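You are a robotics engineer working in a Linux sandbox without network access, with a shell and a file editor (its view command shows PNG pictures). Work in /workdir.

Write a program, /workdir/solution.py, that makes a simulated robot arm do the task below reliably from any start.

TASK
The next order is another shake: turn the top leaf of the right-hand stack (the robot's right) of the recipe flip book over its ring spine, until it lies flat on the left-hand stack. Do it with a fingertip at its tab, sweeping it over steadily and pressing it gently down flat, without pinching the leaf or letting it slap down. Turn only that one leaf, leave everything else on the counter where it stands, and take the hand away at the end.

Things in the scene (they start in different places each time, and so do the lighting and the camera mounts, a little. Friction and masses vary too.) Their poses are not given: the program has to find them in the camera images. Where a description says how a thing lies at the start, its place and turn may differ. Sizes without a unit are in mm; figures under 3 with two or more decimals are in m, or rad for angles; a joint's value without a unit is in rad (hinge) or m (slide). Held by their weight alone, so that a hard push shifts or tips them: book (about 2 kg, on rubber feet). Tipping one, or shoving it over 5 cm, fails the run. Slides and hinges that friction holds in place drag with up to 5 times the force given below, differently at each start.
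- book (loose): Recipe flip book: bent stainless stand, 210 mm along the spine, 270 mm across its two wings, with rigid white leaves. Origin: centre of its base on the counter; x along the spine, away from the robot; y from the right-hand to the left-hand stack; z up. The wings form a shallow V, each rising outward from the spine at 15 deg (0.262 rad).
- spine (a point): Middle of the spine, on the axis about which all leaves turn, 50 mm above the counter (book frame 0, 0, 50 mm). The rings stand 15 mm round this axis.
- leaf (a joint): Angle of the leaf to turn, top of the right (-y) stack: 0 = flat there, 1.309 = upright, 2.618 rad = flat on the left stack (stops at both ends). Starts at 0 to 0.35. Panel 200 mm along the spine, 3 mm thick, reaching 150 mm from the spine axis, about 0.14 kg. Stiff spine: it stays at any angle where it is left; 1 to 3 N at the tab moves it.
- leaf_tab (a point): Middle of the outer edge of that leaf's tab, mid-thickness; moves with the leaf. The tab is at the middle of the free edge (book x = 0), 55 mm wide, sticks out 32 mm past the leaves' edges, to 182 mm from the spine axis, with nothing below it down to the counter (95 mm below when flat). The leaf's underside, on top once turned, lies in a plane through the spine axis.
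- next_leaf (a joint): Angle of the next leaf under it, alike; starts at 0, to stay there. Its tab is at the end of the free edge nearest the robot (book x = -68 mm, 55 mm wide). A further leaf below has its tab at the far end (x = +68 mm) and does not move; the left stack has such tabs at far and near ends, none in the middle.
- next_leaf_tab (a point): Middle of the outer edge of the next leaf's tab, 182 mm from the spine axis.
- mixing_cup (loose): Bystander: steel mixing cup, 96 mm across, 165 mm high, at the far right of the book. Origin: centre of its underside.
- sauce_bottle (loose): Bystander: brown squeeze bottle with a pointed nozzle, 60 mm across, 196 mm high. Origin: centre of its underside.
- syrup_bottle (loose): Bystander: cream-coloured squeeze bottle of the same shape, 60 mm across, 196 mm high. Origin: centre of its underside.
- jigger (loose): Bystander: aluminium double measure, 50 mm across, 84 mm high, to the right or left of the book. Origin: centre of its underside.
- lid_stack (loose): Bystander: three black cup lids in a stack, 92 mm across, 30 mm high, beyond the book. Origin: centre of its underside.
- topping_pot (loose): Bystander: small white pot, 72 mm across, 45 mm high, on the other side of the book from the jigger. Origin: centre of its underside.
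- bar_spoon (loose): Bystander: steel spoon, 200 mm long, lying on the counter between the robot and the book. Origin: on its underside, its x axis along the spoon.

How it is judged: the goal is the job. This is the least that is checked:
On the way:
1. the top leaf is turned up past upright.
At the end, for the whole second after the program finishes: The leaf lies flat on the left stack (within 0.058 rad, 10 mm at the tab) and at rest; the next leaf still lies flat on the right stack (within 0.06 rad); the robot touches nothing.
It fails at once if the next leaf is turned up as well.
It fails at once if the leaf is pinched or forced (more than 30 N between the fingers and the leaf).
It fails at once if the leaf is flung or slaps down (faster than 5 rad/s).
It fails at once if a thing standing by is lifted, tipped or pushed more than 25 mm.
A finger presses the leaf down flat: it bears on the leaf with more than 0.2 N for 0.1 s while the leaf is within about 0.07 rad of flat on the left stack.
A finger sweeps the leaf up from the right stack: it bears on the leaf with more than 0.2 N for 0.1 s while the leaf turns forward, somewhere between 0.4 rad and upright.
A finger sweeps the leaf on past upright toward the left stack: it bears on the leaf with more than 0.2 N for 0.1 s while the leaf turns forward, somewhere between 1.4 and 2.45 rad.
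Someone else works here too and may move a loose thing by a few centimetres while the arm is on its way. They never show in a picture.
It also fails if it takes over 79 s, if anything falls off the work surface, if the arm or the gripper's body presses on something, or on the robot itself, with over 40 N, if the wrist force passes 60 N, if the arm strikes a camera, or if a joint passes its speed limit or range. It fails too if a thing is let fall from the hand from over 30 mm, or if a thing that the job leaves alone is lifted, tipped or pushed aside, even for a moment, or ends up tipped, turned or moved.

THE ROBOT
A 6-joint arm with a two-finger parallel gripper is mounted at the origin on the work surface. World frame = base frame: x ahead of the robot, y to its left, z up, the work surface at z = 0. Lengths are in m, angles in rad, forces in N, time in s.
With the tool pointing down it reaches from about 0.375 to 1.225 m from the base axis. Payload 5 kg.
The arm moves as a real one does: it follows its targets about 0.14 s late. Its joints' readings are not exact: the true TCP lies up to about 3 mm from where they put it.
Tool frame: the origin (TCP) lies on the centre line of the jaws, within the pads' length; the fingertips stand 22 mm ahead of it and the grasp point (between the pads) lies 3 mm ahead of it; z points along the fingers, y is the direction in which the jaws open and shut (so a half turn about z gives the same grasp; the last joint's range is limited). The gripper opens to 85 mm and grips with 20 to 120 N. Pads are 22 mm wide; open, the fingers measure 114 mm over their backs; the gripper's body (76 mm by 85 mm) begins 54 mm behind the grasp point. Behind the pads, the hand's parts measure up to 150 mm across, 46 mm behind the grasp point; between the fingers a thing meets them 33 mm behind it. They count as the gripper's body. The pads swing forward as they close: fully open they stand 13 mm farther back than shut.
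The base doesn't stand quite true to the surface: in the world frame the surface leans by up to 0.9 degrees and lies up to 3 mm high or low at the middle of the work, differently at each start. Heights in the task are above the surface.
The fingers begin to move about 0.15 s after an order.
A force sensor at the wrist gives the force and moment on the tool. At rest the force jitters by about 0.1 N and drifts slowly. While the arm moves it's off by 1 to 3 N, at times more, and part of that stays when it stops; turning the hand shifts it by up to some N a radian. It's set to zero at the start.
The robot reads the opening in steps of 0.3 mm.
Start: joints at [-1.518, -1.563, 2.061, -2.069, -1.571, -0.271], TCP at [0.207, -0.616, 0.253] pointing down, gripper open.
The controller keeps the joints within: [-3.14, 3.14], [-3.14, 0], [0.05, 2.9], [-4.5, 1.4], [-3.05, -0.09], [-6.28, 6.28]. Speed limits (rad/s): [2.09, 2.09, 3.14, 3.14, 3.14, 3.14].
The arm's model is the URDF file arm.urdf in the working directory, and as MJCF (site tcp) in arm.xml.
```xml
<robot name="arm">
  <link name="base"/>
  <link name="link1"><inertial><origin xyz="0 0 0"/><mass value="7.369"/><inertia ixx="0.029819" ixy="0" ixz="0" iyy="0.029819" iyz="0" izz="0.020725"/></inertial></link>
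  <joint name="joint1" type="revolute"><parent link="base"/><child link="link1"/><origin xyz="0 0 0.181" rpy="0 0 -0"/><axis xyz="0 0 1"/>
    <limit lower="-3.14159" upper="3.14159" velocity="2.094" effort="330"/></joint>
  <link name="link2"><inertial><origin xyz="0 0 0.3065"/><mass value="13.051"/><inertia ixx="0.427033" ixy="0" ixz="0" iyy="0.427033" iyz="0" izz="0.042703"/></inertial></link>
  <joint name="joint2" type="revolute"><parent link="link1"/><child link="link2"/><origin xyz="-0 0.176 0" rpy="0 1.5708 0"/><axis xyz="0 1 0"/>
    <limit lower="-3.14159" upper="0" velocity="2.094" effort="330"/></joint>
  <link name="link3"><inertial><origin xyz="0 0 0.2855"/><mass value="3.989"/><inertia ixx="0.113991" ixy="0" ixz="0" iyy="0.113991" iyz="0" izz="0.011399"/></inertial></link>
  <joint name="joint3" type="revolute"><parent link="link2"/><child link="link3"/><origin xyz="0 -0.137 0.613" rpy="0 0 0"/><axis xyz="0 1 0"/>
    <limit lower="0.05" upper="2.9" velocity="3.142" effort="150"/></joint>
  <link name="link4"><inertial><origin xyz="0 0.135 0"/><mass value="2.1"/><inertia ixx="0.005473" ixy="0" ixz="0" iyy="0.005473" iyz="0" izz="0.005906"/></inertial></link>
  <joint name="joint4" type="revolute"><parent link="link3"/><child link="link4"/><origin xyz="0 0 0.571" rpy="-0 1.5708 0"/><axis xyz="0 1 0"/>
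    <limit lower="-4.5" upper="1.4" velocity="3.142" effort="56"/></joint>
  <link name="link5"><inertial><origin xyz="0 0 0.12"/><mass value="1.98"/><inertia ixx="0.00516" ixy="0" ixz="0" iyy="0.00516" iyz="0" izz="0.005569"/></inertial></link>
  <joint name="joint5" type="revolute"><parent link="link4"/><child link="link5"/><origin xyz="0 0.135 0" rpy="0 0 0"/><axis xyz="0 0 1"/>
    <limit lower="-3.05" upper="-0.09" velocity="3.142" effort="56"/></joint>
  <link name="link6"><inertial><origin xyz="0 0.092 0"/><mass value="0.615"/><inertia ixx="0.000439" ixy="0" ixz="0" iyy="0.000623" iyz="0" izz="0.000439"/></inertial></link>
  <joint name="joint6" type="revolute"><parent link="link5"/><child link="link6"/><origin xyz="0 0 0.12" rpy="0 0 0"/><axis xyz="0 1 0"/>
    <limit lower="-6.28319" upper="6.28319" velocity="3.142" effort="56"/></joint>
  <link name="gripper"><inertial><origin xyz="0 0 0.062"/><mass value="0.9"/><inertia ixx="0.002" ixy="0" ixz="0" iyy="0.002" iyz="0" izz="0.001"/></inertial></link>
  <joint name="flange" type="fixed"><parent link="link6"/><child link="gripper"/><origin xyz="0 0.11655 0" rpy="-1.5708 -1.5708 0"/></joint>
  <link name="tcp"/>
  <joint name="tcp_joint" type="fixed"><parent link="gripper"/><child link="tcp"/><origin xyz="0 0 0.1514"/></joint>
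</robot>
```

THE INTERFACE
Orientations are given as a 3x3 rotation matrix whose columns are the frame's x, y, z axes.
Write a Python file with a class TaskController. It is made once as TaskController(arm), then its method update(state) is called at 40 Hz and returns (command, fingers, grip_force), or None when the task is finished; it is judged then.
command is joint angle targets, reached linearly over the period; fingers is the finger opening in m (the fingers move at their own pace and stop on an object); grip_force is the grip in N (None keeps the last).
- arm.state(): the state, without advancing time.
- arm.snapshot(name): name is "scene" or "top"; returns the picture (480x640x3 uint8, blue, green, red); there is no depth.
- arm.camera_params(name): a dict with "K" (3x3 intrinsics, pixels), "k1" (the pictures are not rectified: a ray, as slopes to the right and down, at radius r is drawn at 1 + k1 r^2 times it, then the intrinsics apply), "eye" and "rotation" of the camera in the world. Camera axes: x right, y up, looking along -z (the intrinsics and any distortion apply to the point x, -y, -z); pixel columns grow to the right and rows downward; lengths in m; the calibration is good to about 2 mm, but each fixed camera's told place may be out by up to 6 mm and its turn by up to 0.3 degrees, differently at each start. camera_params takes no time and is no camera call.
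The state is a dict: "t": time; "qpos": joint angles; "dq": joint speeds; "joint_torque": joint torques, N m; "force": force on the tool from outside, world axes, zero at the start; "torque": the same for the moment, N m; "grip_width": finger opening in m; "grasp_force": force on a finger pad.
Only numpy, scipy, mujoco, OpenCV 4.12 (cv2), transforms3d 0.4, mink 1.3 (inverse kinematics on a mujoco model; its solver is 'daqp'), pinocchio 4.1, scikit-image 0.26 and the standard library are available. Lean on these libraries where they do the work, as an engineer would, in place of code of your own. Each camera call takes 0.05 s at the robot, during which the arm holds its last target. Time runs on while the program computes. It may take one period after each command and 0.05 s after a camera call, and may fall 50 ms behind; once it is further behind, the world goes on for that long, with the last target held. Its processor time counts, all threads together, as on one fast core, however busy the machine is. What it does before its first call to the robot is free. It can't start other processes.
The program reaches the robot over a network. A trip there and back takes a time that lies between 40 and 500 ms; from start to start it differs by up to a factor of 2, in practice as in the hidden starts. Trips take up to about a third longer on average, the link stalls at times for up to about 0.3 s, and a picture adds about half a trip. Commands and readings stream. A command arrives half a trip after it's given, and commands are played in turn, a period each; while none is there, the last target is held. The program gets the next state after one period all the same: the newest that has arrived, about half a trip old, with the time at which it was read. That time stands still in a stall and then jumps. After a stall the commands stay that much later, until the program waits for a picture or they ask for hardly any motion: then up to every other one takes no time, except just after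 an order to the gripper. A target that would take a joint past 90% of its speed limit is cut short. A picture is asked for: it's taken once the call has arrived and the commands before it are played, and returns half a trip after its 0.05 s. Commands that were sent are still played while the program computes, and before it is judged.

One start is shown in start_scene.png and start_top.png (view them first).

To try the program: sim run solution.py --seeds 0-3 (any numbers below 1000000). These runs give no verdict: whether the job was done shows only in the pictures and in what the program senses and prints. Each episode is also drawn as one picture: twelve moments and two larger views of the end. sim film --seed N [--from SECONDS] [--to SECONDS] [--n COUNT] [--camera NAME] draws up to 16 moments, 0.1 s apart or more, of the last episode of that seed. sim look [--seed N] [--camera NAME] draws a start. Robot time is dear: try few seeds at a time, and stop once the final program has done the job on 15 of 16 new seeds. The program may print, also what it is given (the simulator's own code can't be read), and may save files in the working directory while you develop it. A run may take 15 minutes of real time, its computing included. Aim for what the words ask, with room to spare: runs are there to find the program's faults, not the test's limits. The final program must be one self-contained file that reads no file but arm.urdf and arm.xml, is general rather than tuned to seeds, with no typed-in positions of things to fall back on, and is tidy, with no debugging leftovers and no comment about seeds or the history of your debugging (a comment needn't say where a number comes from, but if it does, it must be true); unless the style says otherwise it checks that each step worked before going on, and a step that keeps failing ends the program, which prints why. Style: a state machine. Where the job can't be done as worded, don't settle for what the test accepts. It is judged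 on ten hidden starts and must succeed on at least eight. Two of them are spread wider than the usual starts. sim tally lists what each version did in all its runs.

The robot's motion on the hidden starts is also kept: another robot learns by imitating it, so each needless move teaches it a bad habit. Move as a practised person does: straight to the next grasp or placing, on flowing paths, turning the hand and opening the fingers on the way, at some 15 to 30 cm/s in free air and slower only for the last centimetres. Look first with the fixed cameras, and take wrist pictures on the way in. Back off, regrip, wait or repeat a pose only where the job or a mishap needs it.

View /workdir/start_scene.png

View /workdir/start_top.png

```bash
cd /workdir; ls -la; cat arm.xml; sim --help; sim run --help; sim look --help; nproc
```

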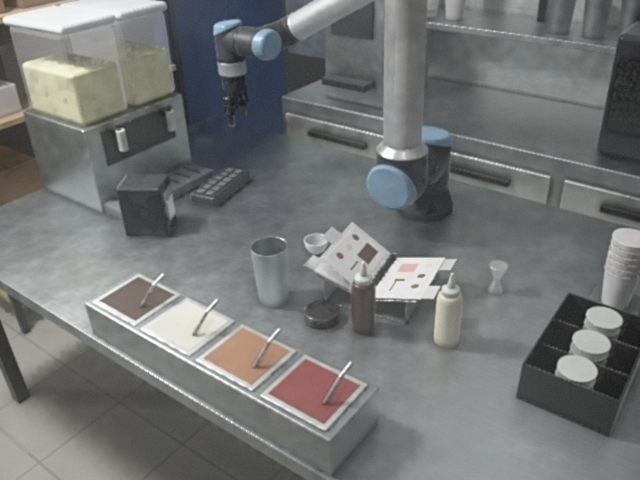

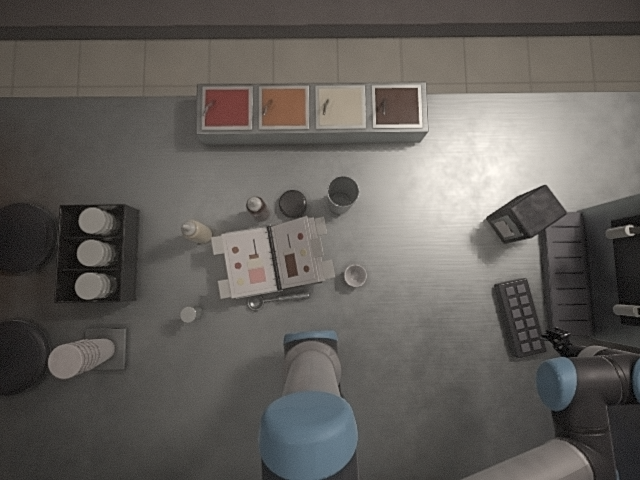

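```text
total 816
drwxr-xr-x  3 agent agent   4096 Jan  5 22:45 .
drwxr-xr-x 23 root  root    4096 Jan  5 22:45 ..
-rw-r--r--  1 agent agent   2861 Jan  1  1970 arm.urdf
-rw-r--r--  1 agent agent   1916 Jan  1  1970 arm.xml
drwxr-xr-x  2 agent agent   4096 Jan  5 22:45 pics
-rw-r--r--  1 agent agent 396135 Jan  1  1970 start_scene.png
-rw-r--r--  1 agent agent 414902 Jan  1  1970 start_top.png
<mujoco model="arm">
  <compiler angle="radian" eulerseq="XYZ"/>
  <worldbody>
    <body name="link1" pos="0 0 0.181" euler="0 0 -0">
      <joint name="joint1" axis="0 0 1" range="-3.14159 3.14159" armature="7.38"/>
      <inertial pos="0 0 0" mass="7.369" fullinertia="0.029819 0.029819 0.020725 0 0 0"/>
      <body name="link2" pos="-0 0.176 0" euler="0 1.5708 0">
        <joint name="joint2" axis="0 1 0" range="-3.14159 0" armature="7.38"/>
        <inertial pos="0 0 0.3065" mass="13.051" fullinertia="0.427033 0.427033 0.042703 0 0 0"/>
        <body name="link3" pos="0 -0.137 0.613" euler="0 0 0">
          <joint name="joint3" axis="0 1 0" range="0.05 2.9" armature="2.77"/>
          <inertial pos="0 0 0.2855" mass="3.989" fullinertia="0.113991 0.113991 0.011399 0 0 0"/>
          <body name="link4" pos="0 0 0.571" euler="-0 1.5708 0">
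            <joint name="joint4" axis="0 1 0" range="-4.5 1.4" armature="0.847"/>
            <inertial pos="0 0.135 0" mass="2.1" fullinertia="0.005473 0.005473 0.005906 0 0 0"/>
            <body name="link5" pos="0 0.135 0" euler="0 0 0">
              <joint name="joint5" axis="0 0 1" range="-3.05 -0.09" armature="0.839"/>
              <inertial pos="0 0 0.12" mass="1.98" fullinertia="0.00516 0.00516 0.005569 0 0 0"/>
              <body name="link6" pos="0 0 0.12" euler="0 0 0">
                <joint name="joint6" axis="0 1 0" range="-6.28319 6.28319" armature="0.833"/>
                <inertial pos="0 0.092 0" mass="0.615" fullinertia="0.000439 0.000623 0.000439 0 0 0"/>
                <body name="gripper" pos="0 0.11655 0" euler="-1.5708 -1.5708 0">
                  <inertial pos="0 0 0.062" mass="0.9" diaginertia="0.002 0.002 0.001"/>
                  <site name="tcp" pos="0 0 0.1514"/>
                </body>
              </body>
            </body>
          </body>
        </body>
      </body>
    </body>
  </worldbody>
</mujoco>usage: sim [-h] {run,look,film,tally} ...

positional arguments:
  {run,look,film,tally}

options:
  -h, --help            show this help message and exit
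usage: sim run [-h] [--seeds SEEDS] [--film] program

positional arguments:
  program

options:
  -h, --help     show this help message and exit
  --seeds SEEDS
  --film
usage: sim look [-h] [--seed SEED] [--camera CAMERA]

options:
  -h, --help       show this help message and exit
  --seed SEED
  --camera CAMERA
4
```

```bash
cd /workdir; mkdir -p data; cat > cap.py <<'E'
import numpy as np, pickle, time, os
class TaskController:
    def __init__(s, arm): s.arm=arm
    def update(s, st):
        d={n:(s.arm.snapshot(n), s.arm.camera_params(n)) for n in ("top","scene")}
        k="%d"%(abs(d['top'][1]['eye'][0])*1e7)
        pickle.dump(d,open("data/c_%s.pkl"%k,"wb"))
        print("KEY",k,st, s.arm.state()['t']); print(d['top'][1],d['scene'][1])
        return None
E
time sim run cap.py --seeds 0-3; ls data pics; sim look --seed 5
```

```text
seed 0: ran (2.26 s)
  peaks (forces smoothed over 0.04 s; joint_speed as a share of its limit): {'wrist_N': 0.04, 'joint_speed': 0.0}
  printed:
    KEY 4044613 {'t': 0.0, 'qpos': array([-1.51800288, -1.56330138,  2.06120531, -2.06879914, -1.57080088,
           -0.27100732]), 'dq': array([ 4.80198499e-04, -1.00756554e-04, -1.04930102e-03,  3.40336601e-05,
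           -1.03348924e-04, -2.27656345e-04]), 'joint_torque': array([-2.70192970e-01, -4.17924376e+01, -4.16110724e+01, -4.13241533e+00,
           -1.04893854e-02,  1.69686186e-03]), 'force': array([0., 0., 0.]), 'torque': array([-4.41592719e-05, -6.21335064e-04,  3.75852042e-04]), 'grasp_force': 0.0, 'grip_width': 0.08544900000000001} 0.825
    {'K': array([[390.58054416,   0.        , 318.35620371],
           [  0.        , 390.58054416, 239.27462536],
           [  0.        ,   0.        ,   1.        ]]), 'k1': 0.0059073595128185385, 'eye': array([ 0.40446136, -0.03126785,  1.30520474]), 'rotation': array([[ 0.01108404,  0.99587389, -0.09006852],
           [-0.99989929,  0.01024013, -0.00982641],
           [-0.00886355,  0.09016837,  0.99588709]])} {'K': array([[621.56097542,   0.        , 332.82815424],
           [  0.        , 621.56097542, 242.51998992],
           [  0.        ,   0.        ,   1.        ]]), 'k1': -0.07208177487008025, 'eye': array([1.6425686 , 0.81307811, 1.00383752]), 'rotation': array([[-0.59848247, -0.42158161,  0.68123981],
           [ 0.80099747, -0.33069224,  0.49904478],
           [ 0.01489262,  0.84434092,  0.53559931]])}
seed 1: ran (2.98 s)
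  peaks (forces smoothed over 0.04 s; joint_speed as a share of its limit): {'wrist_N': 0.04, 'joint_speed': 0.0}
  printed:
    KEY 4194380 {'t': 0.0, 'qpos': array([-1.51799942, -1.56329819,  2.06120042, -2.0688023 , -1.5708    ,
           -0.27099813]), 'dq': array([ 0.00037178,  0.00014019,  0.00036579, -0.00074536,  0.00207118,
            0.00042421]), 'joint_torque': array([ 5.55474073e-01, -4.24322248e+01, -4.14177293e+01, -4.11396815e+00,
            2.00874077e-02,  3.81516017e-03]), 'force': array([0., 0., 0.]), 'torque': array([0.00720163, 0.00480081, 0.00271365]), 'grasp_force': 0.0, 'grip_width': 0.08544900000000001} 1.3917
    {'K': array([[390.58054416,   0.        , 318.35620371],
           [  0.        , 390.58054416, 239.27462536],
           [  0.        ,   0.        ,   1.        ]]), 'k1': 0.0059073595128185385, 'eye': array([0.41943801, 0.00136055, 1.28559604]), 'rotation': array([[ 0.0146056 ,  0.99659241, -0.08118038],
           [-0.99957841,  0.01659032,  0.02382772],
           [ 0.02509334,  0.08079814,  0.99641456]])} {'K': array([[621.56097542,   0.        , 332.82815424],
           [  0.        , 621.56097542, 242.51998992],
           [  0.        ,   0.        ,   1.        ]]), 'k1': -0.07208177487008025, 'eye': array([1.63872529, 0.84299225, 0.98020533]), 'rotation': array([[-0.61089056, -0.42774347,  0.66621936],
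           [ 0.79163797, -0.31827437,  0.52154651],
           [-0.01104757,  0.84601238,  0.53304878]])}
seed 2: ran (2.68 s)
  peaks (forces smoothed over 0.04 s; joint_speed as a share of its limit): {'wrist_N': 0.04, 'joint_speed': 0.0}
  printed:
    KEY 3978967 {'t': 0.0, 'qpos': array([-1.51799466, -1.56329809,  2.06120276, -2.06879927, -1.57080354,
           -0.27099565]), 'dq': array([-0.00043261, -0.00046846,  0.00019674,  0.00064553, -0.00037333,
           -0.00052515]), 'joint_torque': array([-4.62243000e-01, -4.16588503e+01, -4.16533105e+01, -4.13616288e+00,
           -1.62955961e-02, -3.01124934e-03]), 'force': array([0., 0., 0.]), 'torque': array([-0.00011055,  0.00104624,  0.00078896]), 'grasp_force': 0.0, 'grip_width': 0.08544900000000001} 1.15
    {'K': array([[390.58054416,   0.        , 318.35620371],
           [  0.        , 390.58054416, 239.27462536],
           [  0.        ,   0.        ,   1.        ]]), 'k1': 0.0059073595128185385, 'eye': array([ 0.39789674, -0.04173002,  1.2846204 ]), 'rotation': array([[ 0.00244828,  0.99598562, -0.08947993],
           [-0.9991919 , -0.00115338, -0.04017721],
           [-0.04011913,  0.08950599,  0.99517794]])} {'K': array([[621.56097542,   0.        , 332.82815424],
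           [  0.        , 621.56097542, 242.51998992],
           [  0.        ,   0.        ,   1.        ]]), 'k1': -0.07208177487008025, 'eye': array([1.61219779, 0.83731711, 1.00027982]), 'rotation': array([[-0.620333  , -0.40742767,  0.67021613],
           [ 0.78398211, -0.34784636,  0.51417406],
           [ 0.02364351,  0.84439659,  0.53519658]])}
seed 3: ran (2.24 s)
  peaks (forces smoothed over 0.04 s; joint_speed as a share of its limit): {'wrist_N': 0.03, 'joint_speed': 0.0}
  printed:
    KEY 4105989 {'t': 0.0, 'qpos': array([-1.5179981 , -1.56329874,  2.06119936, -2.06879984, -1.5707952 ,
           -0.27100012]), 'dq': array([-0.00054617,  0.00050506, -0.00066003,  0.00111373, -0.00040043,
           -0.00063063]), 'joint_torque': array([-7.45407956e-01, -4.21629071e+01, -4.15008714e+01, -4.11738728e+00,
           -3.89122697e-02, -6.47344811e-04]), 'force': array([0., 0., 0.]), 'torque': array([-0.00566944,  0.00088799,  0.00432196]), 'grasp_force': 0.0, 'grip_width': 0.08544900000000001} 0.775
    {'K': array([[390.58054416,   0.        , 318.35620371],
           [  0.        , 390.58054416, 239.27462536],
           [  0.        ,   0.        ,   1.        ]]), 'k1': 0.0059073595128185385, 'eye': array([ 0.41059897, -0.03755453,  1.31482749]), 'rotation': array([[ 0.01503723,  0.997698  , -0.06612552],
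           [-0.99984587,  0.01440432, -0.01003782],
           [-0.00906222,  0.06626627,  0.99776082]])} {'K': array([[621.56097542,   0.        , 332.82815424],
           [  0.        , 621.56097542, 242.51998992],
           [  0.        ,   0.        ,   1.        ]]), 'k1': -0.07208177487008025, 'eye': array([1.6169636 , 0.84314808, 1.00766755]), 'rotation': array([[-0.6185451 , -0.42144035,  0.66316664],
           [ 0.78568842, -0.32122785,  0.52868363],
           [-0.00978102,  0.84805702,  0.52981471]])}
4 run
data:
c_3978967.pkl
c_4044613.pkl
c_4105989.pkl
c_4194380.pkl

pics:
picture: /workdir/pics/look_1.png

real	0m5.658s
user	0m0.033s
sys	0m0.004s
```

```bash
cd /workdir; sim run cap.py --seeds 4-11 | grep -E "KEY" | cut -c1-20; cat > mont.py <<'E'
import pickle,glob,cv2,numpy as np,os
fs=sorted(glob.glob('data/c_*.pkl'),key=os.path.getmtime)
def proj(c,P):
    p=(P-c['eye'])@c['rotation']; x=p[...,0]/-p[...,2]; y=p[...,1]/p[...,2]; f=1+c['k1']*(x*x+y*y)
    return np.stack([c['K'][0,0]*x*f+c['K'][0,2],c['K'][1,1]*y*f+c['K'][1,2]],-1)
for n,w,h in(('top',130,100),('scene',150,100)):
    o=[]
    for f in fs:
        im,c=pickle.load(open(f,'rb'))[n]; u,v=proj(c,np.array([.47,.1,.05])).astype(int)
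        o.append(cv2.resize(im[v-h:v+h,u-w:u+w],None,fx=2,fy=2,interpolation=cv2.INTER_CUBIC))
    cv2.imwrite(f'm_{n}.png',np.vstack([np.hstack(o[i:i+3]) for i in range(0,12,3)]))
E
python mont.py; ls pics
```

View /workdir/m_top.png

View /workdir/m_scene.png

```text
    KEY 4317174 {'t'
    KEY 4076872 {'t'
    KEY 4128546 {'t'
    KEY 3792534 {'t'
    KEY 4103395 {'t'
    KEY 4313394 {'t'
    KEY 4131484 {'t'
    KEY 4071544 {'t'
look_1.png
```

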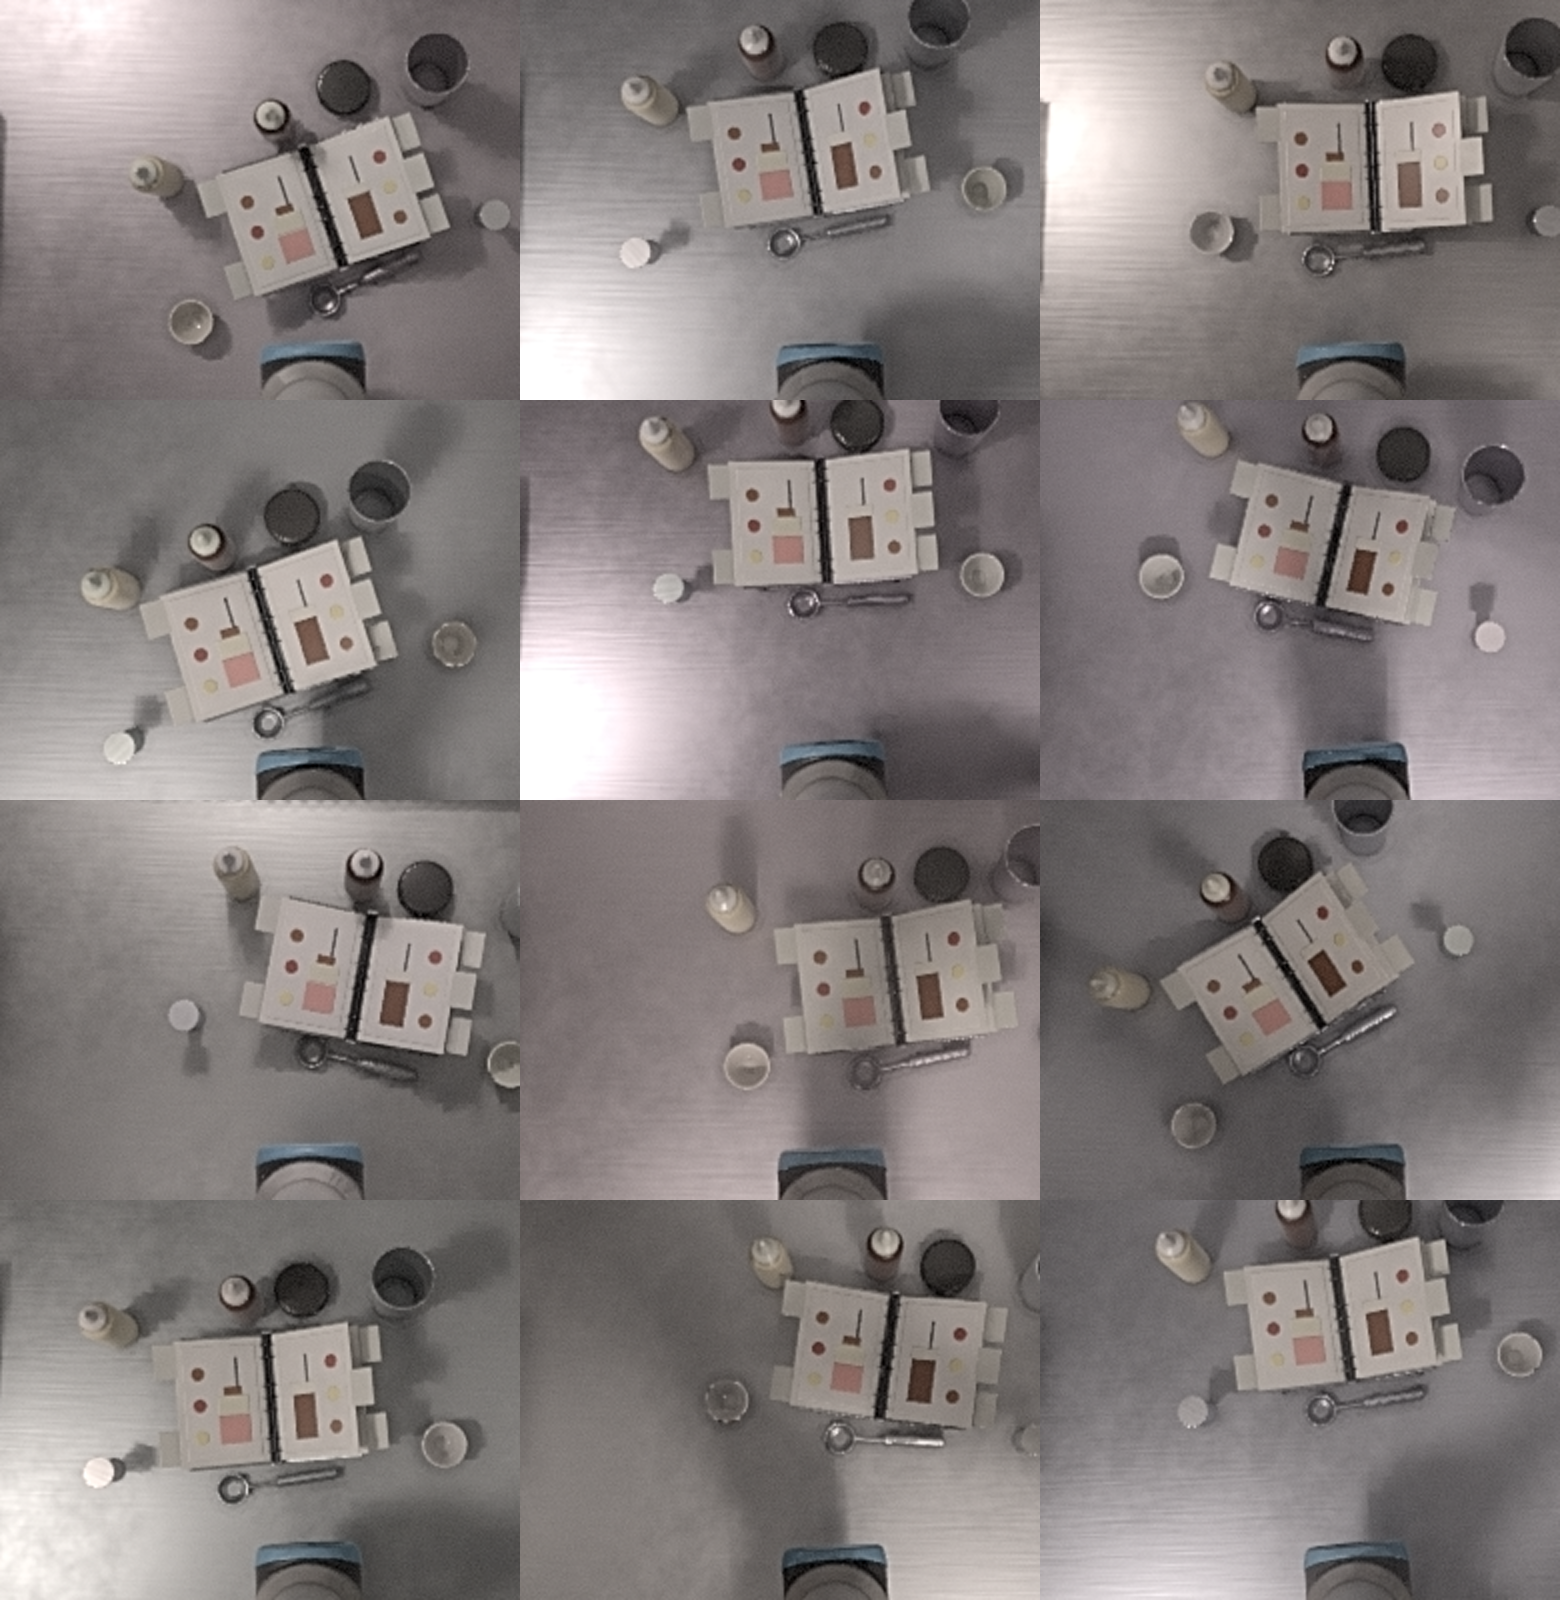

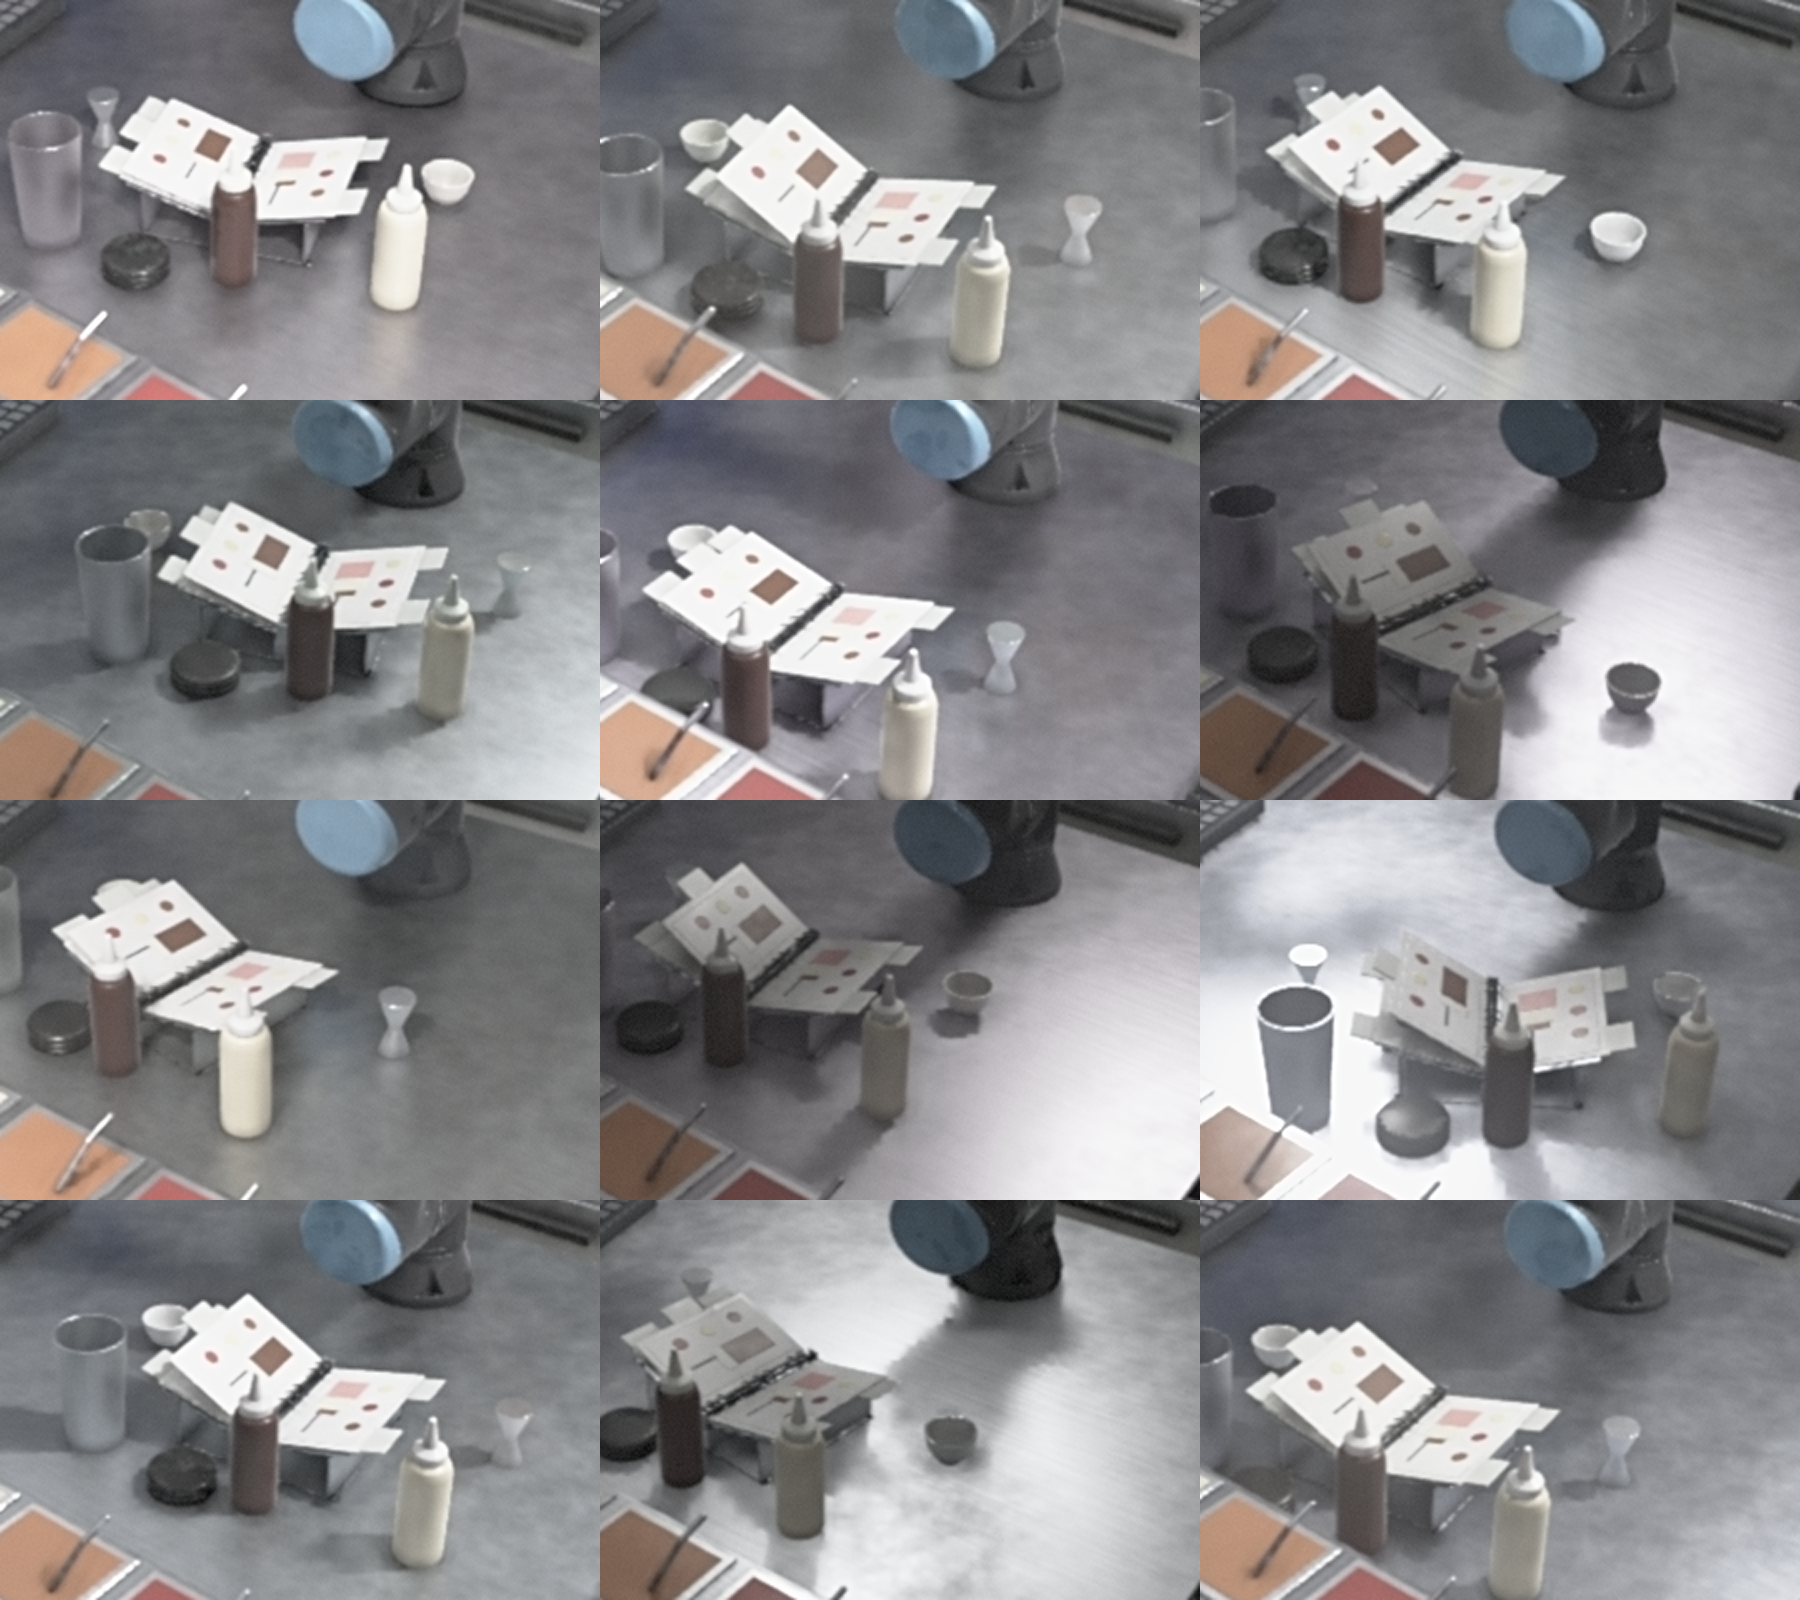

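```bash
cd /workdir; cat > meas.py <<'E'
import pickle,glob,cv2,numpy as np,os
from scipy.optimize import least_squares
from scipy.ndimage import map_coordinates, gaussian_filter
fs=sorted(glob.glob('data/c_*.pkl'),key=os.path.getmtime)[:12]
D=[pickle.load(open(f,'rb')) for f in fs]
def proj(c,P):
    p=(P-c['eye'])@c['rotation']; x=p[...,0]/-p[...,2]; y=p[...,1]/p[...,2]; f=1+c['k1']*(x*x+y*y)
    return np.stack([c['K'][0,0]*x*f+c['K'][0,2],c['K'][1,1]*y*f+c['K'][1,2]],-1)
def W(p,side,x,r):
    phi=.262+p[3] if side==0 else np.pi-.262
    n=.003
    y=-r*np.cos(phi)+n*np.sin(phi); z=.05+r*np.sin(phi)+n*np.cos(phi)
    c,s=np.cos(p[2]),np.sin(p[2])
    return np.stack([p[0]+c*x-s*y,p[1]+s*x+c*y,z],-1)
sp=[(304,148,343,266,.05),(799,90,819,214,.25),(1371,101,1375,230,.2),(252,569,290,692,.12),(820,459,827,582,.05),(1347,485,1322,606,.25),(373,912,351,1039,.05),(886,916,901,1043,.3),(1257,920,1323,1026,.25),(266,1334,276,1462,.25),(895,1293,879,1418,.15),(1334,1255,1350,1380,.15)]
P=[]
for i,(d,s) in enumerate(zip(D,sp)):
    c=d['top'][1]; o=proj(c,np.array([.47,.1,.05])).astype(int)-[130,100]
    e=[least_squares(lambda q:proj(c,np.r_[q,.05])-(o+(np.array(s[k:k+2])-[520*(i%3),400*(i//3)])/2),[.4,0]).x for k in(0,2)]
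    v=e[0]-e[1]; P.append(np.r_[(e[0]+e[1])/2,np.arctan2(v[1],v[0]),s[4],0,0])
def rect(d,p,n,side,X,R,col=False):
    im,c=d[n]; uv=proj(c,W(p,side,X,R))+(p[4:6] if n=='scene' else 0)
    if col: return cv2.remap(im,uv.astype('f4'),None,cv2.INTER_CUBIC).astype(float)
    return map_coordinates(np.log(im[...,1]+5.),[uv[...,1],uv[...,0]],order=1)
X,R=np.meshgrid(np.arange(-.085,.085,.002),np.arange(-.01,.135,.002),indexing='ij')
def hp(a): a=gaussian_filter(a,1)-gaussian_filter(a,5); return (a/ (a[:,15:].std()))
for it in range(5):
    T=[np.median([hp(rect(d,p,'top',s,X,R)) for d,p in zip(D,P)],0) for s in(0,1)]
    for i,d in enumerate(D):
        f=lambda p,ns:np.concatenate([(hp(rect(d,p,n,s,X,R))-T[s])[:,(15 if n=='scene' else 0):].ravel() for n in ns for s in(0,1)])
        if it==1:
            P[i][4:]=min([(a,b) for a in range(-5,6) for b in range(-5,6)],key=lambda o:np.log1p(f(np.r_[P[i][:4],o],['scene'])**2).sum())
        P[i]=least_squares(f,P[i],args=(['top','scene'] if it else ['top'],),loss='cauchy',x_scale=[.003,.003,.03,.03,1,1],max_nfev=15).x
print(np.round(P,3)); np.save('P.npy',P)
X,R=np.meshgrid(np.arange(.12,-.12,-.0004),np.arange(-.02,.2,.0004),indexing='ij')
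rows=[]
for n in('top','scene'):
    o=[]
    for s in(0,1):
        a=np.array([rect(d,p,n,s,X,R,True) for d,p in zip(D,P)]); a=a/np.median(a[:,100:500,100:400],axis=(1,2),keepdims=True)
        a=np.clip(np.median(a,0)*220,0,255).astype('u1')
        for k in range(0,600,50): a[k,::4]=(255,0,0)
        for k in range(0,550,50): a[::4,k]=(255,0,0)
        o.append(a)
    rows.append(np.hstack(o))
cv2.imwrite('t.png',np.vstack(rows))
E
time python meas.py
```

View /workdir/t.png

```text
[[ 4.620e-01 -1.000e-03  3.400e-01  4.500e-02  4.680e-01  2.016e+00]
 [ 5.520e-01  5.600e-02  1.720e-01  2.640e-01  7.400e-01 -2.905e+00]
 [ 5.270e-01 -1.500e-02  4.100e-02  1.850e-01  2.705e+00 -5.100e-01]
 [ 4.250e-01  8.500e-02  3.140e-01  1.080e-01 -3.830e+00  1.934e+00]
 [ 6.030e-01  3.100e-02  5.700e-02  2.000e-03 -2.188e+00 -1.667e+00]
 [ 5.620e-01  4.300e-02 -2.470e-01  2.330e-01  4.100e-02 -3.366e+00]
 [ 5.120e-01 -6.000e-02 -1.460e-01  9.500e-02  3.016e+00 -1.180e+00]
 [ 5.090e-01 -7.900e-02  1.320e-01  3.490e-01 -1.948e+00 -4.060e-01]
 [ 5.160e-01  1.180e-01  5.870e-01  3.140e-01 -1.399e+00  1.725e+00]
 [ 4.780e-01  8.400e-02  1.010e-01  2.530e-01  1.385e+00 -3.700e-01]
 [ 5.440e-01 -7.200e-02 -1.370e-01  8.200e-02 -3.953e+00  6.500e-01]
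 [ 6.030e-01  3.000e-02  1.080e-01  1.770e-01  5.540e-01  1.451e+00]]

real	0m38.713s
user	1m51.411s
sys	0m14.137s
```

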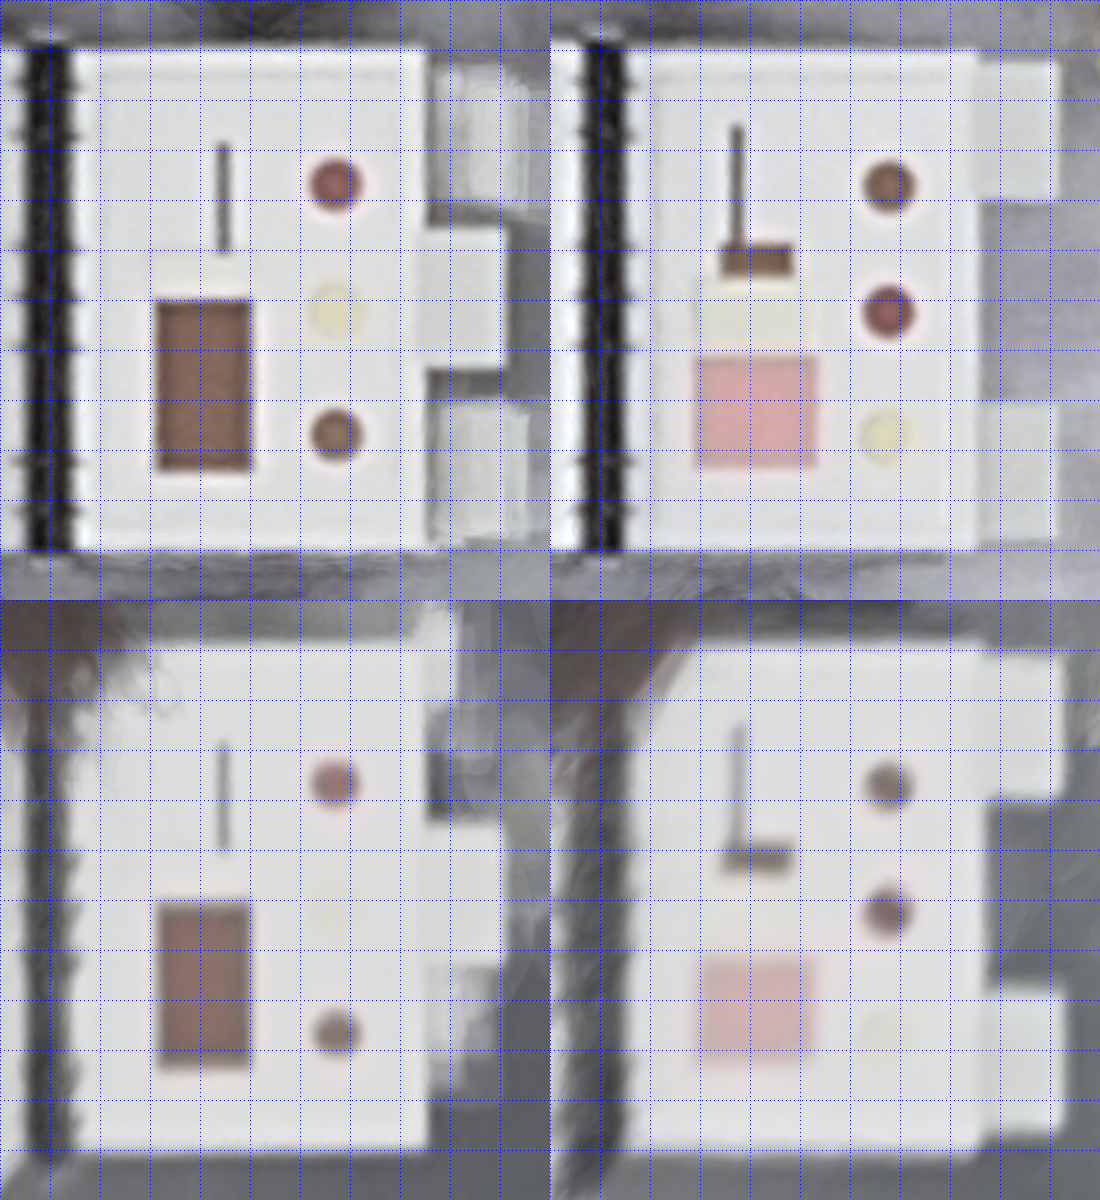

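```bash
cd /workdir; cat > p1.py <<'E'
"""Turn the top leaf of the recipe flip book with a fingertip.

The book is located from the print on its pages. The shut fingers scoop under the tab, carry it
on an arc about the spine and press it down until the wrist feels the left stack.

States: LOOK -> APPROACH -> RECHECK -> SWEEP -> PRESS -> WITHDRAW -> VERIFY, and after a mishap
BACK_OFF -> REGROUP -> LOOK.
"""
from collections import deque, namedtuple

import cv2
import mink
import mujoco
import numpy as np
from scipy.interpolate import BSpline
from scipy.ndimage import gaussian_filter1d
from scipy.optimize import least_squares
from scipy.spatial.transform import Rotation, Slerp

cv2.setNumThreads(1)

PERIOD = 0.025
UP = np.array([0.0, 0.0, 1.0])

# The book.
SPINE_HEIGHT = 0.050
WING_SLOPE = 0.262
FLAT_LEFT = 2.618
START_MAX = 0.35
TAB_EDGE = 0.182
LEAF_THICKNESS = 0.003

# A printed mark: centre along the spine (x) and out from it (r), half sizes, all in mm; darkness.
Mark = namedtuple("Mark", "shape x r half_x half_r ink")
# A page: its angle (None if it moves with the leaf), its offset from the plane through the spine
# axis, the way it faces (+1 in the direction of turning) and its marks.
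Page = namedtuple("Page", "angle offset facing marks")
PAGES = {
    "front": Page(None, LEAF_THICKNESS, 1, (
        Mark("disc", 45, 115, 10.5, 10.5, 1.0), Mark("disc", -55, 115, 10.5, 10.5, 0.9),
        Mark("box", -35, 62.5, 34.5, 19.5, 0.9), Mark("box", 40, 70, 22, 2, 1.0))),
    "left": Page(FLAT_LEFT, LEAF_THICKNESS, -1, (
        Mark("disc", 45, 115, 10.5, 10.5, 0.9), Mark("disc", -5, 115, 10.5, 10.5, 1.0),
        Mark("box", -45, 62, 22.5, 25, 0.4), Mark("box", 15.5, 62, 6.5, 14.5, 0.9),
        Mark("box", 46, 54.5, 24, 2, 1.0))),
}


# ---------------------------------------------------------------- seeing

class Book(namedtuple("Book", "x y z yaw leaf")):
    """Pose of the book and angle of the leaf to turn."""

    @property
    def rotation(self):
        c, s = np.cos(self.yaw), np.sin(self.yaw)
        return np.array([[c, -s, 0.0], [s, c, 0.0], [0.0, 0.0, 1.0]])

    def point(self, angle, x, r, offset):
        """World points x along and r out from the spine, offset ahead of a leaf at this angle."""
        c, s = np.cos(WING_SLOPE + angle), np.sin(WING_SLOPE + angle)
        local = np.broadcast_arrays(x, offset * s - r * c, SPINE_HEIGHT + r * s + offset * c)
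        return np.stack(local, -1) @ self.rotation.T + self[:3]

    def normal(self, angle):
        """The direction in which a leaf at this angle moves when it turns forward."""
        return self.point(angle, 0, 0, 1) - self.point(angle, 0, 0, 0)

    def page_angle(self, page):
        return self.leaf if page.angle is None else page.angle

    def on_page(self, page, x_mm, r_mm):
        return self.point(self.page_angle(page), x_mm / 1000, r_mm / 1000, page.offset)


class View:
    """A picture with its camera; shift (pixels) makes up for the error in the told camera pose."""

    def __init__(self, picture, camera, shift):
        self.shade = np.log(picture[..., 1].astype(np.float32) + 20)
        self.camera = camera
        self.shift = shift

    def project(self, points):
        """Pixels at which the camera, as told, draws these world points."""
        local = (points - self.camera["eye"]) @ self.camera["rotation"]
        slopes = local[..., :2] / local[..., 2:] * [-1, 1]
        slopes *= 1 + self.camera["k1"] * (slopes ** 2).sum(-1, keepdims=True)
        return slopes * np.diag(self.camera["K"])[:2] + self.camera["K"][:2, 2]

    def sample(self, points):
        """Log brightness at a grid of world points."""
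        pixels = (self.project(points) + self.shift).astype(np.float32)
        return cv2.remap(self.shade, pixels, None, cv2.INTER_LINEAR,
                         borderMode=cv2.BORDER_REPLICATE)

    def faces(self, book, page):
        """Whether the page is turned far enough toward the camera to be read."""
        ray = self.camera["eye"] - book.on_page(page, 0, 80)
        return page.facing * book.normal(book.page_angle(page)) @ ray > 0.15 * np.linalg.norm(ray)


def blur(image, sigma):
    return cv2.GaussianBlur(image, (0, 0), sigma)


def grid(centre, half_size, step):
    """A two-dimensional grid with a node on the centre."""
    counts = np.ceil(np.divide(half_size, step))
    return np.meshgrid(*(c + step * np.arange(-n, n + 1) for c, n in zip(centre, counts)),
                       indexing="ij")


def draw_print(page, x, r, step):
    """Expected brightness of the page on a grid in mm; blank paper is zero."""
    ink = np.zeros(x.shape)
    for mark in page.marks:
        dx, dr = np.abs(x - mark.x), np.abs(r - mark.r)
        outside = (np.hypot(dx, dr) - mark.half_x if mark.shape == "disc"
                   else np.maximum(dx - mark.half_x, dr - mark.half_r))
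        ink = np.maximum(ink, mark.ink * np.clip(0.5 - outside / step, 0, 1))
    return -ink.astype(np.float32)


class BookFinder:
    """Finds the book by matching its print: roughly from above, then mark by mark."""

    PLAN_STEP = 6.0     # mm per pixel of the plan view
    MARK_STEP = 1.5     # mm per pixel of a mark's patch
    MARK_BORDER = 9.0   # mm of paper round a mark
    PAGE_STEP = 4.0     # mm per pixel of a whole page

    def __init__(self):
        self.counter = grid((550, 0), (400, 500), self.PLAN_STEP)
        self.plans = [(yaw, self._draw_plan(yaw)) for yaw in np.arange(-1.2, 1.21, 0.08)]
        self.page_grid = grid((0, 84), (80, 52), self.PAGE_STEP)
        self.prints = {page: self._detail(draw_print(page, *self.page_grid, self.PAGE_STEP))
                       for page in PAGES.values()}
        self.patches = {
            (page, mark): blur(draw_print(page, *self._patch(mark, 0), self.MARK_STEP), 1.3)
            for page in PAGES.values() for mark in page.marks}

    def locate(self, views):
        """The book, searched for all over the counter, or None."""
        for guess in self._guesses(views["top"]):
            guess = guess._replace(leaf=self.leaf_angle(guess, views)[0])
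            book = self.refine(guess, views)
            if book is not None:
                return book
        return None

    def refine(self, book, views):
        """The book near a guess, or None. Two views also settle the leaf, height and shifts."""
        before = {name: view.shift for name, view in views.items()}
        for reach in (18, 6):
            book = self._fit(book, views, self._find_marks(book, views, reach))
            if book is None:
                for name, view in views.items():
                    view.shift = before[name]
                break
        return book

    def leaf_angle(self, book, views):
        """The leaf angle at which its print matches best, and how well."""
        angles = np.linspace(0, FLAT_LEFT, 45)
        scores = [sum(self.likeness(book._replace(leaf=angle), PAGES[name], view)
                      for view in views.values() for name in PAGES if PAGES[name].angle is None)
                  for angle in angles]
        return angles[np.argmax(scores)], max(scores)

    def likeness(self, book, page, view):
        """Correlation of the page's print with what the view shows in its place."""
        if not view.faces(book, page):
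            return 0.0
        seen = self._detail(view.sample(book.on_page(page, *self.page_grid)))
        return cv2.matchTemplate(seen, self.prints[page], cv2.TM_CCOEFF_NORMED).item()

    @staticmethod
    def _detail(image):
        return blur(image, 1.0) - blur(image, 4.0)

    def _patch(self, mark, reach):
        border = self.MARK_BORDER + reach
        return grid((mark.x, mark.r), (mark.half_x + border, mark.half_r + border), self.MARK_STEP)

    def _draw_plan(self, yaw):
        """The open book as it looks from above."""
        u, v = grid((0, 0), (140, 150), self.PLAN_STEP)
        x, y = u * np.cos(yaw) + v * np.sin(yaw), v * np.cos(yaw) - u * np.sin(yaw)
        plan = draw_print(PAGES["left"], x, y / np.cos(WING_SLOPE), self.PLAN_STEP)
        plan += draw_print(PAGES["front"], x, -y / np.cos(WING_SLOPE + START_MAX / 2),
                           self.PLAN_STEP)
        plan[(np.abs(x) < 100) & (np.abs(y) < 9)] = -1.5
        return self._detail(plan)

    def _guesses(self, top):
        """The few book poses that best match the top view."""
        x, y = (axis / 1000 for axis in self.counter)
        seen = top.sample(np.stack([x, y, np.full_like(x, SPINE_HEIGHT + 0.02)], -1))
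        dark = cv2.morphologyEx(seen, cv2.MORPH_BLACKHAT, np.ones((9, 9), np.uint8))
        seen = self._detail(-dark)
        found = []
        for yaw, plan in self.plans:
            _, score, _, (col, row) = cv2.minMaxLoc(
                cv2.matchTemplate(seen, plan, cv2.TM_CCOEFF_NORMED))
            at = row + plan.shape[0] // 2, col + plan.shape[1] // 2
            found.append((score, Book(x[at], y[at], 0.0, yaw, 0.0)))
        return [book for _, book in sorted(found, reverse=True)[:4]]

    def _find_marks(self, book, views, reach):
        """(view name, page, mark, pixel) of each mark seen within reach (mm) of its place."""
        sightings = []
        for (page, mark), patch in self.patches.items():
            for name, view in views.items():
                if not view.faces(book, page):
                    continue
                seen = view.sample(book.on_page(page, *self._patch(mark, reach)))
                match = cv2.matchTemplate(seen, patch, cv2.TM_CCOEFF_NORMED)
                _, score, _, (col, row) = cv2.minMaxLoc(match)
                if score < 0.75 or not (0 < row < len(match) - 1 and 0 < col < len(match.T) - 1):
                    continue
                lines = match[row - 1:row + 2, col], match[row, col - 1:col + 2]
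                peak = np.add((row, col), [(a - c) / (2 * (a - 2 * b + c)) for a, b, c in lines])
                dx, dr = (peak - (np.array(match.shape) - 1) / 2) * self.MARK_STEP
                pixel = view.project(book.on_page(page, mark.x + dx, mark.r + dr)) + view.shift
                sightings.append((name, page, mark, pixel))
        return sightings

    @staticmethod
    def _fit(book, views, sightings):
        """Fit the book and the views' shifts to the marks; None unless enough of them agree."""
        needed = 3 + len(views)
        if len(sightings) < needed:
            return None
        shifts = np.concatenate([view.shift for view in views.values()])
        if len(views) > 1:
            prior = np.r_[book._replace(z=0.0), np.zeros_like(shifts)]
            spread = np.r_[1, 1, 0.0025, 10, 1, np.full_like(shifts, 1.5)]
        else:
            prior = np.r_[book, shifts]
            spread = np.r_[1, 1, 1e-5, 10, 0.005, np.full_like(shifts, 0.01)]

        def misses(values):
            trial, shift = Book(*values[:5]), dict(zip(views, values[5:].reshape(-1, 2)))
            return np.array([views[name].project(trial.on_page(page, mark.x, mark.r))
                             + shift[name] - pixel for name, page, mark, pixel in sightings])

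        values = least_squares(lambda v: np.r_[misses(v).ravel() / 0.3, (v - prior) / spread],
                               np.r_[book, shifts], loss="soft_l1", f_scale=2.0, x_scale="jac",
                               ftol=1e-4, max_nfev=12).x
        if (np.linalg.norm(misses(values), axis=1) < 1.0).sum() < max(needed, 0.6 * len(sightings)):
            return None
        for view, shift in zip(views.values(), values[5:].reshape(-1, 2)):
            view.shift = shift
        return Book(*values[:5])
E
cat > tv.py <<'E'
import os; os.environ['OMP_NUM_THREADS']=os.environ['OPENBLAS_NUM_THREADS']='1'
import pickle,glob,time,sys,importlib,numpy as np
S=importlib.import_module(sys.argv[1]); np.set_printoptions(precision=3,suppress=True,linewidth=200)
F=S.BookFinder()
for f in sorted(glob.glob('data/c_*.pkl'),key=os.path.getmtime):
    d=pickle.load(open(f,'rb')); t=time.time()
    V={n:S.View(*d[n],np.zeros(2)) for n in d}; b=F.locate(V); t=time.time()-t
    if b is None: print(f,'FAIL'); continue
    g=F._guesses(V['top'])[0]; m=F._find_marks(b,V,6)
    e=[np.linalg.norm(V[n].project(b.on_page(p,k.x,k.r))+V[n].shift-px) for n,p,k,px in m]
    print(np.array(b),(np.array(g)-b)[[0,1,3]],V['top'].shift,V['scene'].shift,[sum(s[0]==n for s in m) for n in V],'%.2f %.2f t=%.2f'%(np.mean(e),max(e),t),np.array(F.leaf_angle(b,V)))
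E
python tv.py p1
python -c "
import mujoco,numpy as np
m=mujoco.MjModel.from_xml_path('arm.xml');d=mujoco.MjData(m);d.qpos[:]=[-1.518, -1.563, 2.061, -2.069, -1.571, -0.271];mujoco.mj_forward(m,d);print(d.site_xmat.reshape(3,3).round(2))"
```

```text
[ 0.462  0.001 -0.001  0.343  0.042] [-0.002 -0.001 -0.023] [ 0.287 -0.02 ] [0.031 1.718] [9, 9] 0.14 0.26 t=0.13 [0.059 1.917]
[0.548 0.054 0.001 0.177 0.274] [-0.004 -0.    -0.017] [-0.571 -1.565] [ 0.15  -1.066] [9, 9] 0.14 0.31 t=0.11 [0.297 1.932]
[ 0.521 -0.014 -0.001  0.044  0.196] [-0.001  0.002  0.036] [ 0.138 -2.166] [0.86  0.414] [9, 8] 0.17 0.34 t=0.11 [0.178 1.923]
[ 0.431  0.081 -0.002  0.32   0.109] [-0.001  0.003  0.   ] [-1.237  1.608] [-1.516  0.912] [9, 8] 0.16 0.29 t=0.13 [0.119 1.959]
[ 0.604  0.028 -0.001  0.062  0.001] [0.    0.002 0.018] [-1.083 -0.081] [-1.241 -1.332] [9, 8] 0.20 0.37 t=0.13 [0.    1.907]
[ 0.56   0.041  0.001 -0.243  0.237] [0.002 0.001 0.003] [-0.675 -0.985] [-0.033 -2.207] [9, 8] 0.23 1.17 t=0.12 [0.238 1.919]
[ 0.506 -0.059 -0.    -0.145  0.097] [ 0.002 -0.001 -0.015] [ 0.098 -1.992] [ 1.422 -0.318] [9, 9] 0.18 0.38 t=0.12 [0.119 1.901]
[ 0.511 -0.082 -0.001  0.136  0.341] [-0.003  0.004  0.024] [-1.345  0.404] [-0.535 -0.308] [9, 8] 0.21 0.57 t=0.13 [0.357 1.775]
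[ 0.521  0.12  -0.001  0.59   0.301] [-0.001 -0.    -0.03 ] [0.116 1.334] [-0.494  0.652] [9, 7] 0.12 0.17 t=0.11 [0.297 1.97 ]
[ 0.476  0.085 -0.001  0.107  0.259] [-0.004 -0.001 -0.027] [ 0.27  -0.866] [ 0.562 -0.204] [9, 9] 0.12 0.31 t=0.12 [0.238 1.842]
[ 0.546 -0.078 -0.002 -0.136  0.077] [-0.002  0.    -0.024] [-2.248  0.229] [-1.845  0.795] [9, 8] 0.27 0.75 t=0.13 [0.119 1.684]
[ 0.604  0.032 -0.002  0.109  0.174] [-0.     0.004  0.051] [0.368 0.208] [0.347 0.604] [9, 9] 0.12 0.21 t=0.11 [0.178 1.904]
[[ 0.32 -0.95 -0.  ]
 [-0.95 -0.32 -0.  ]
 [ 0.    0.   -1.  ]]
```

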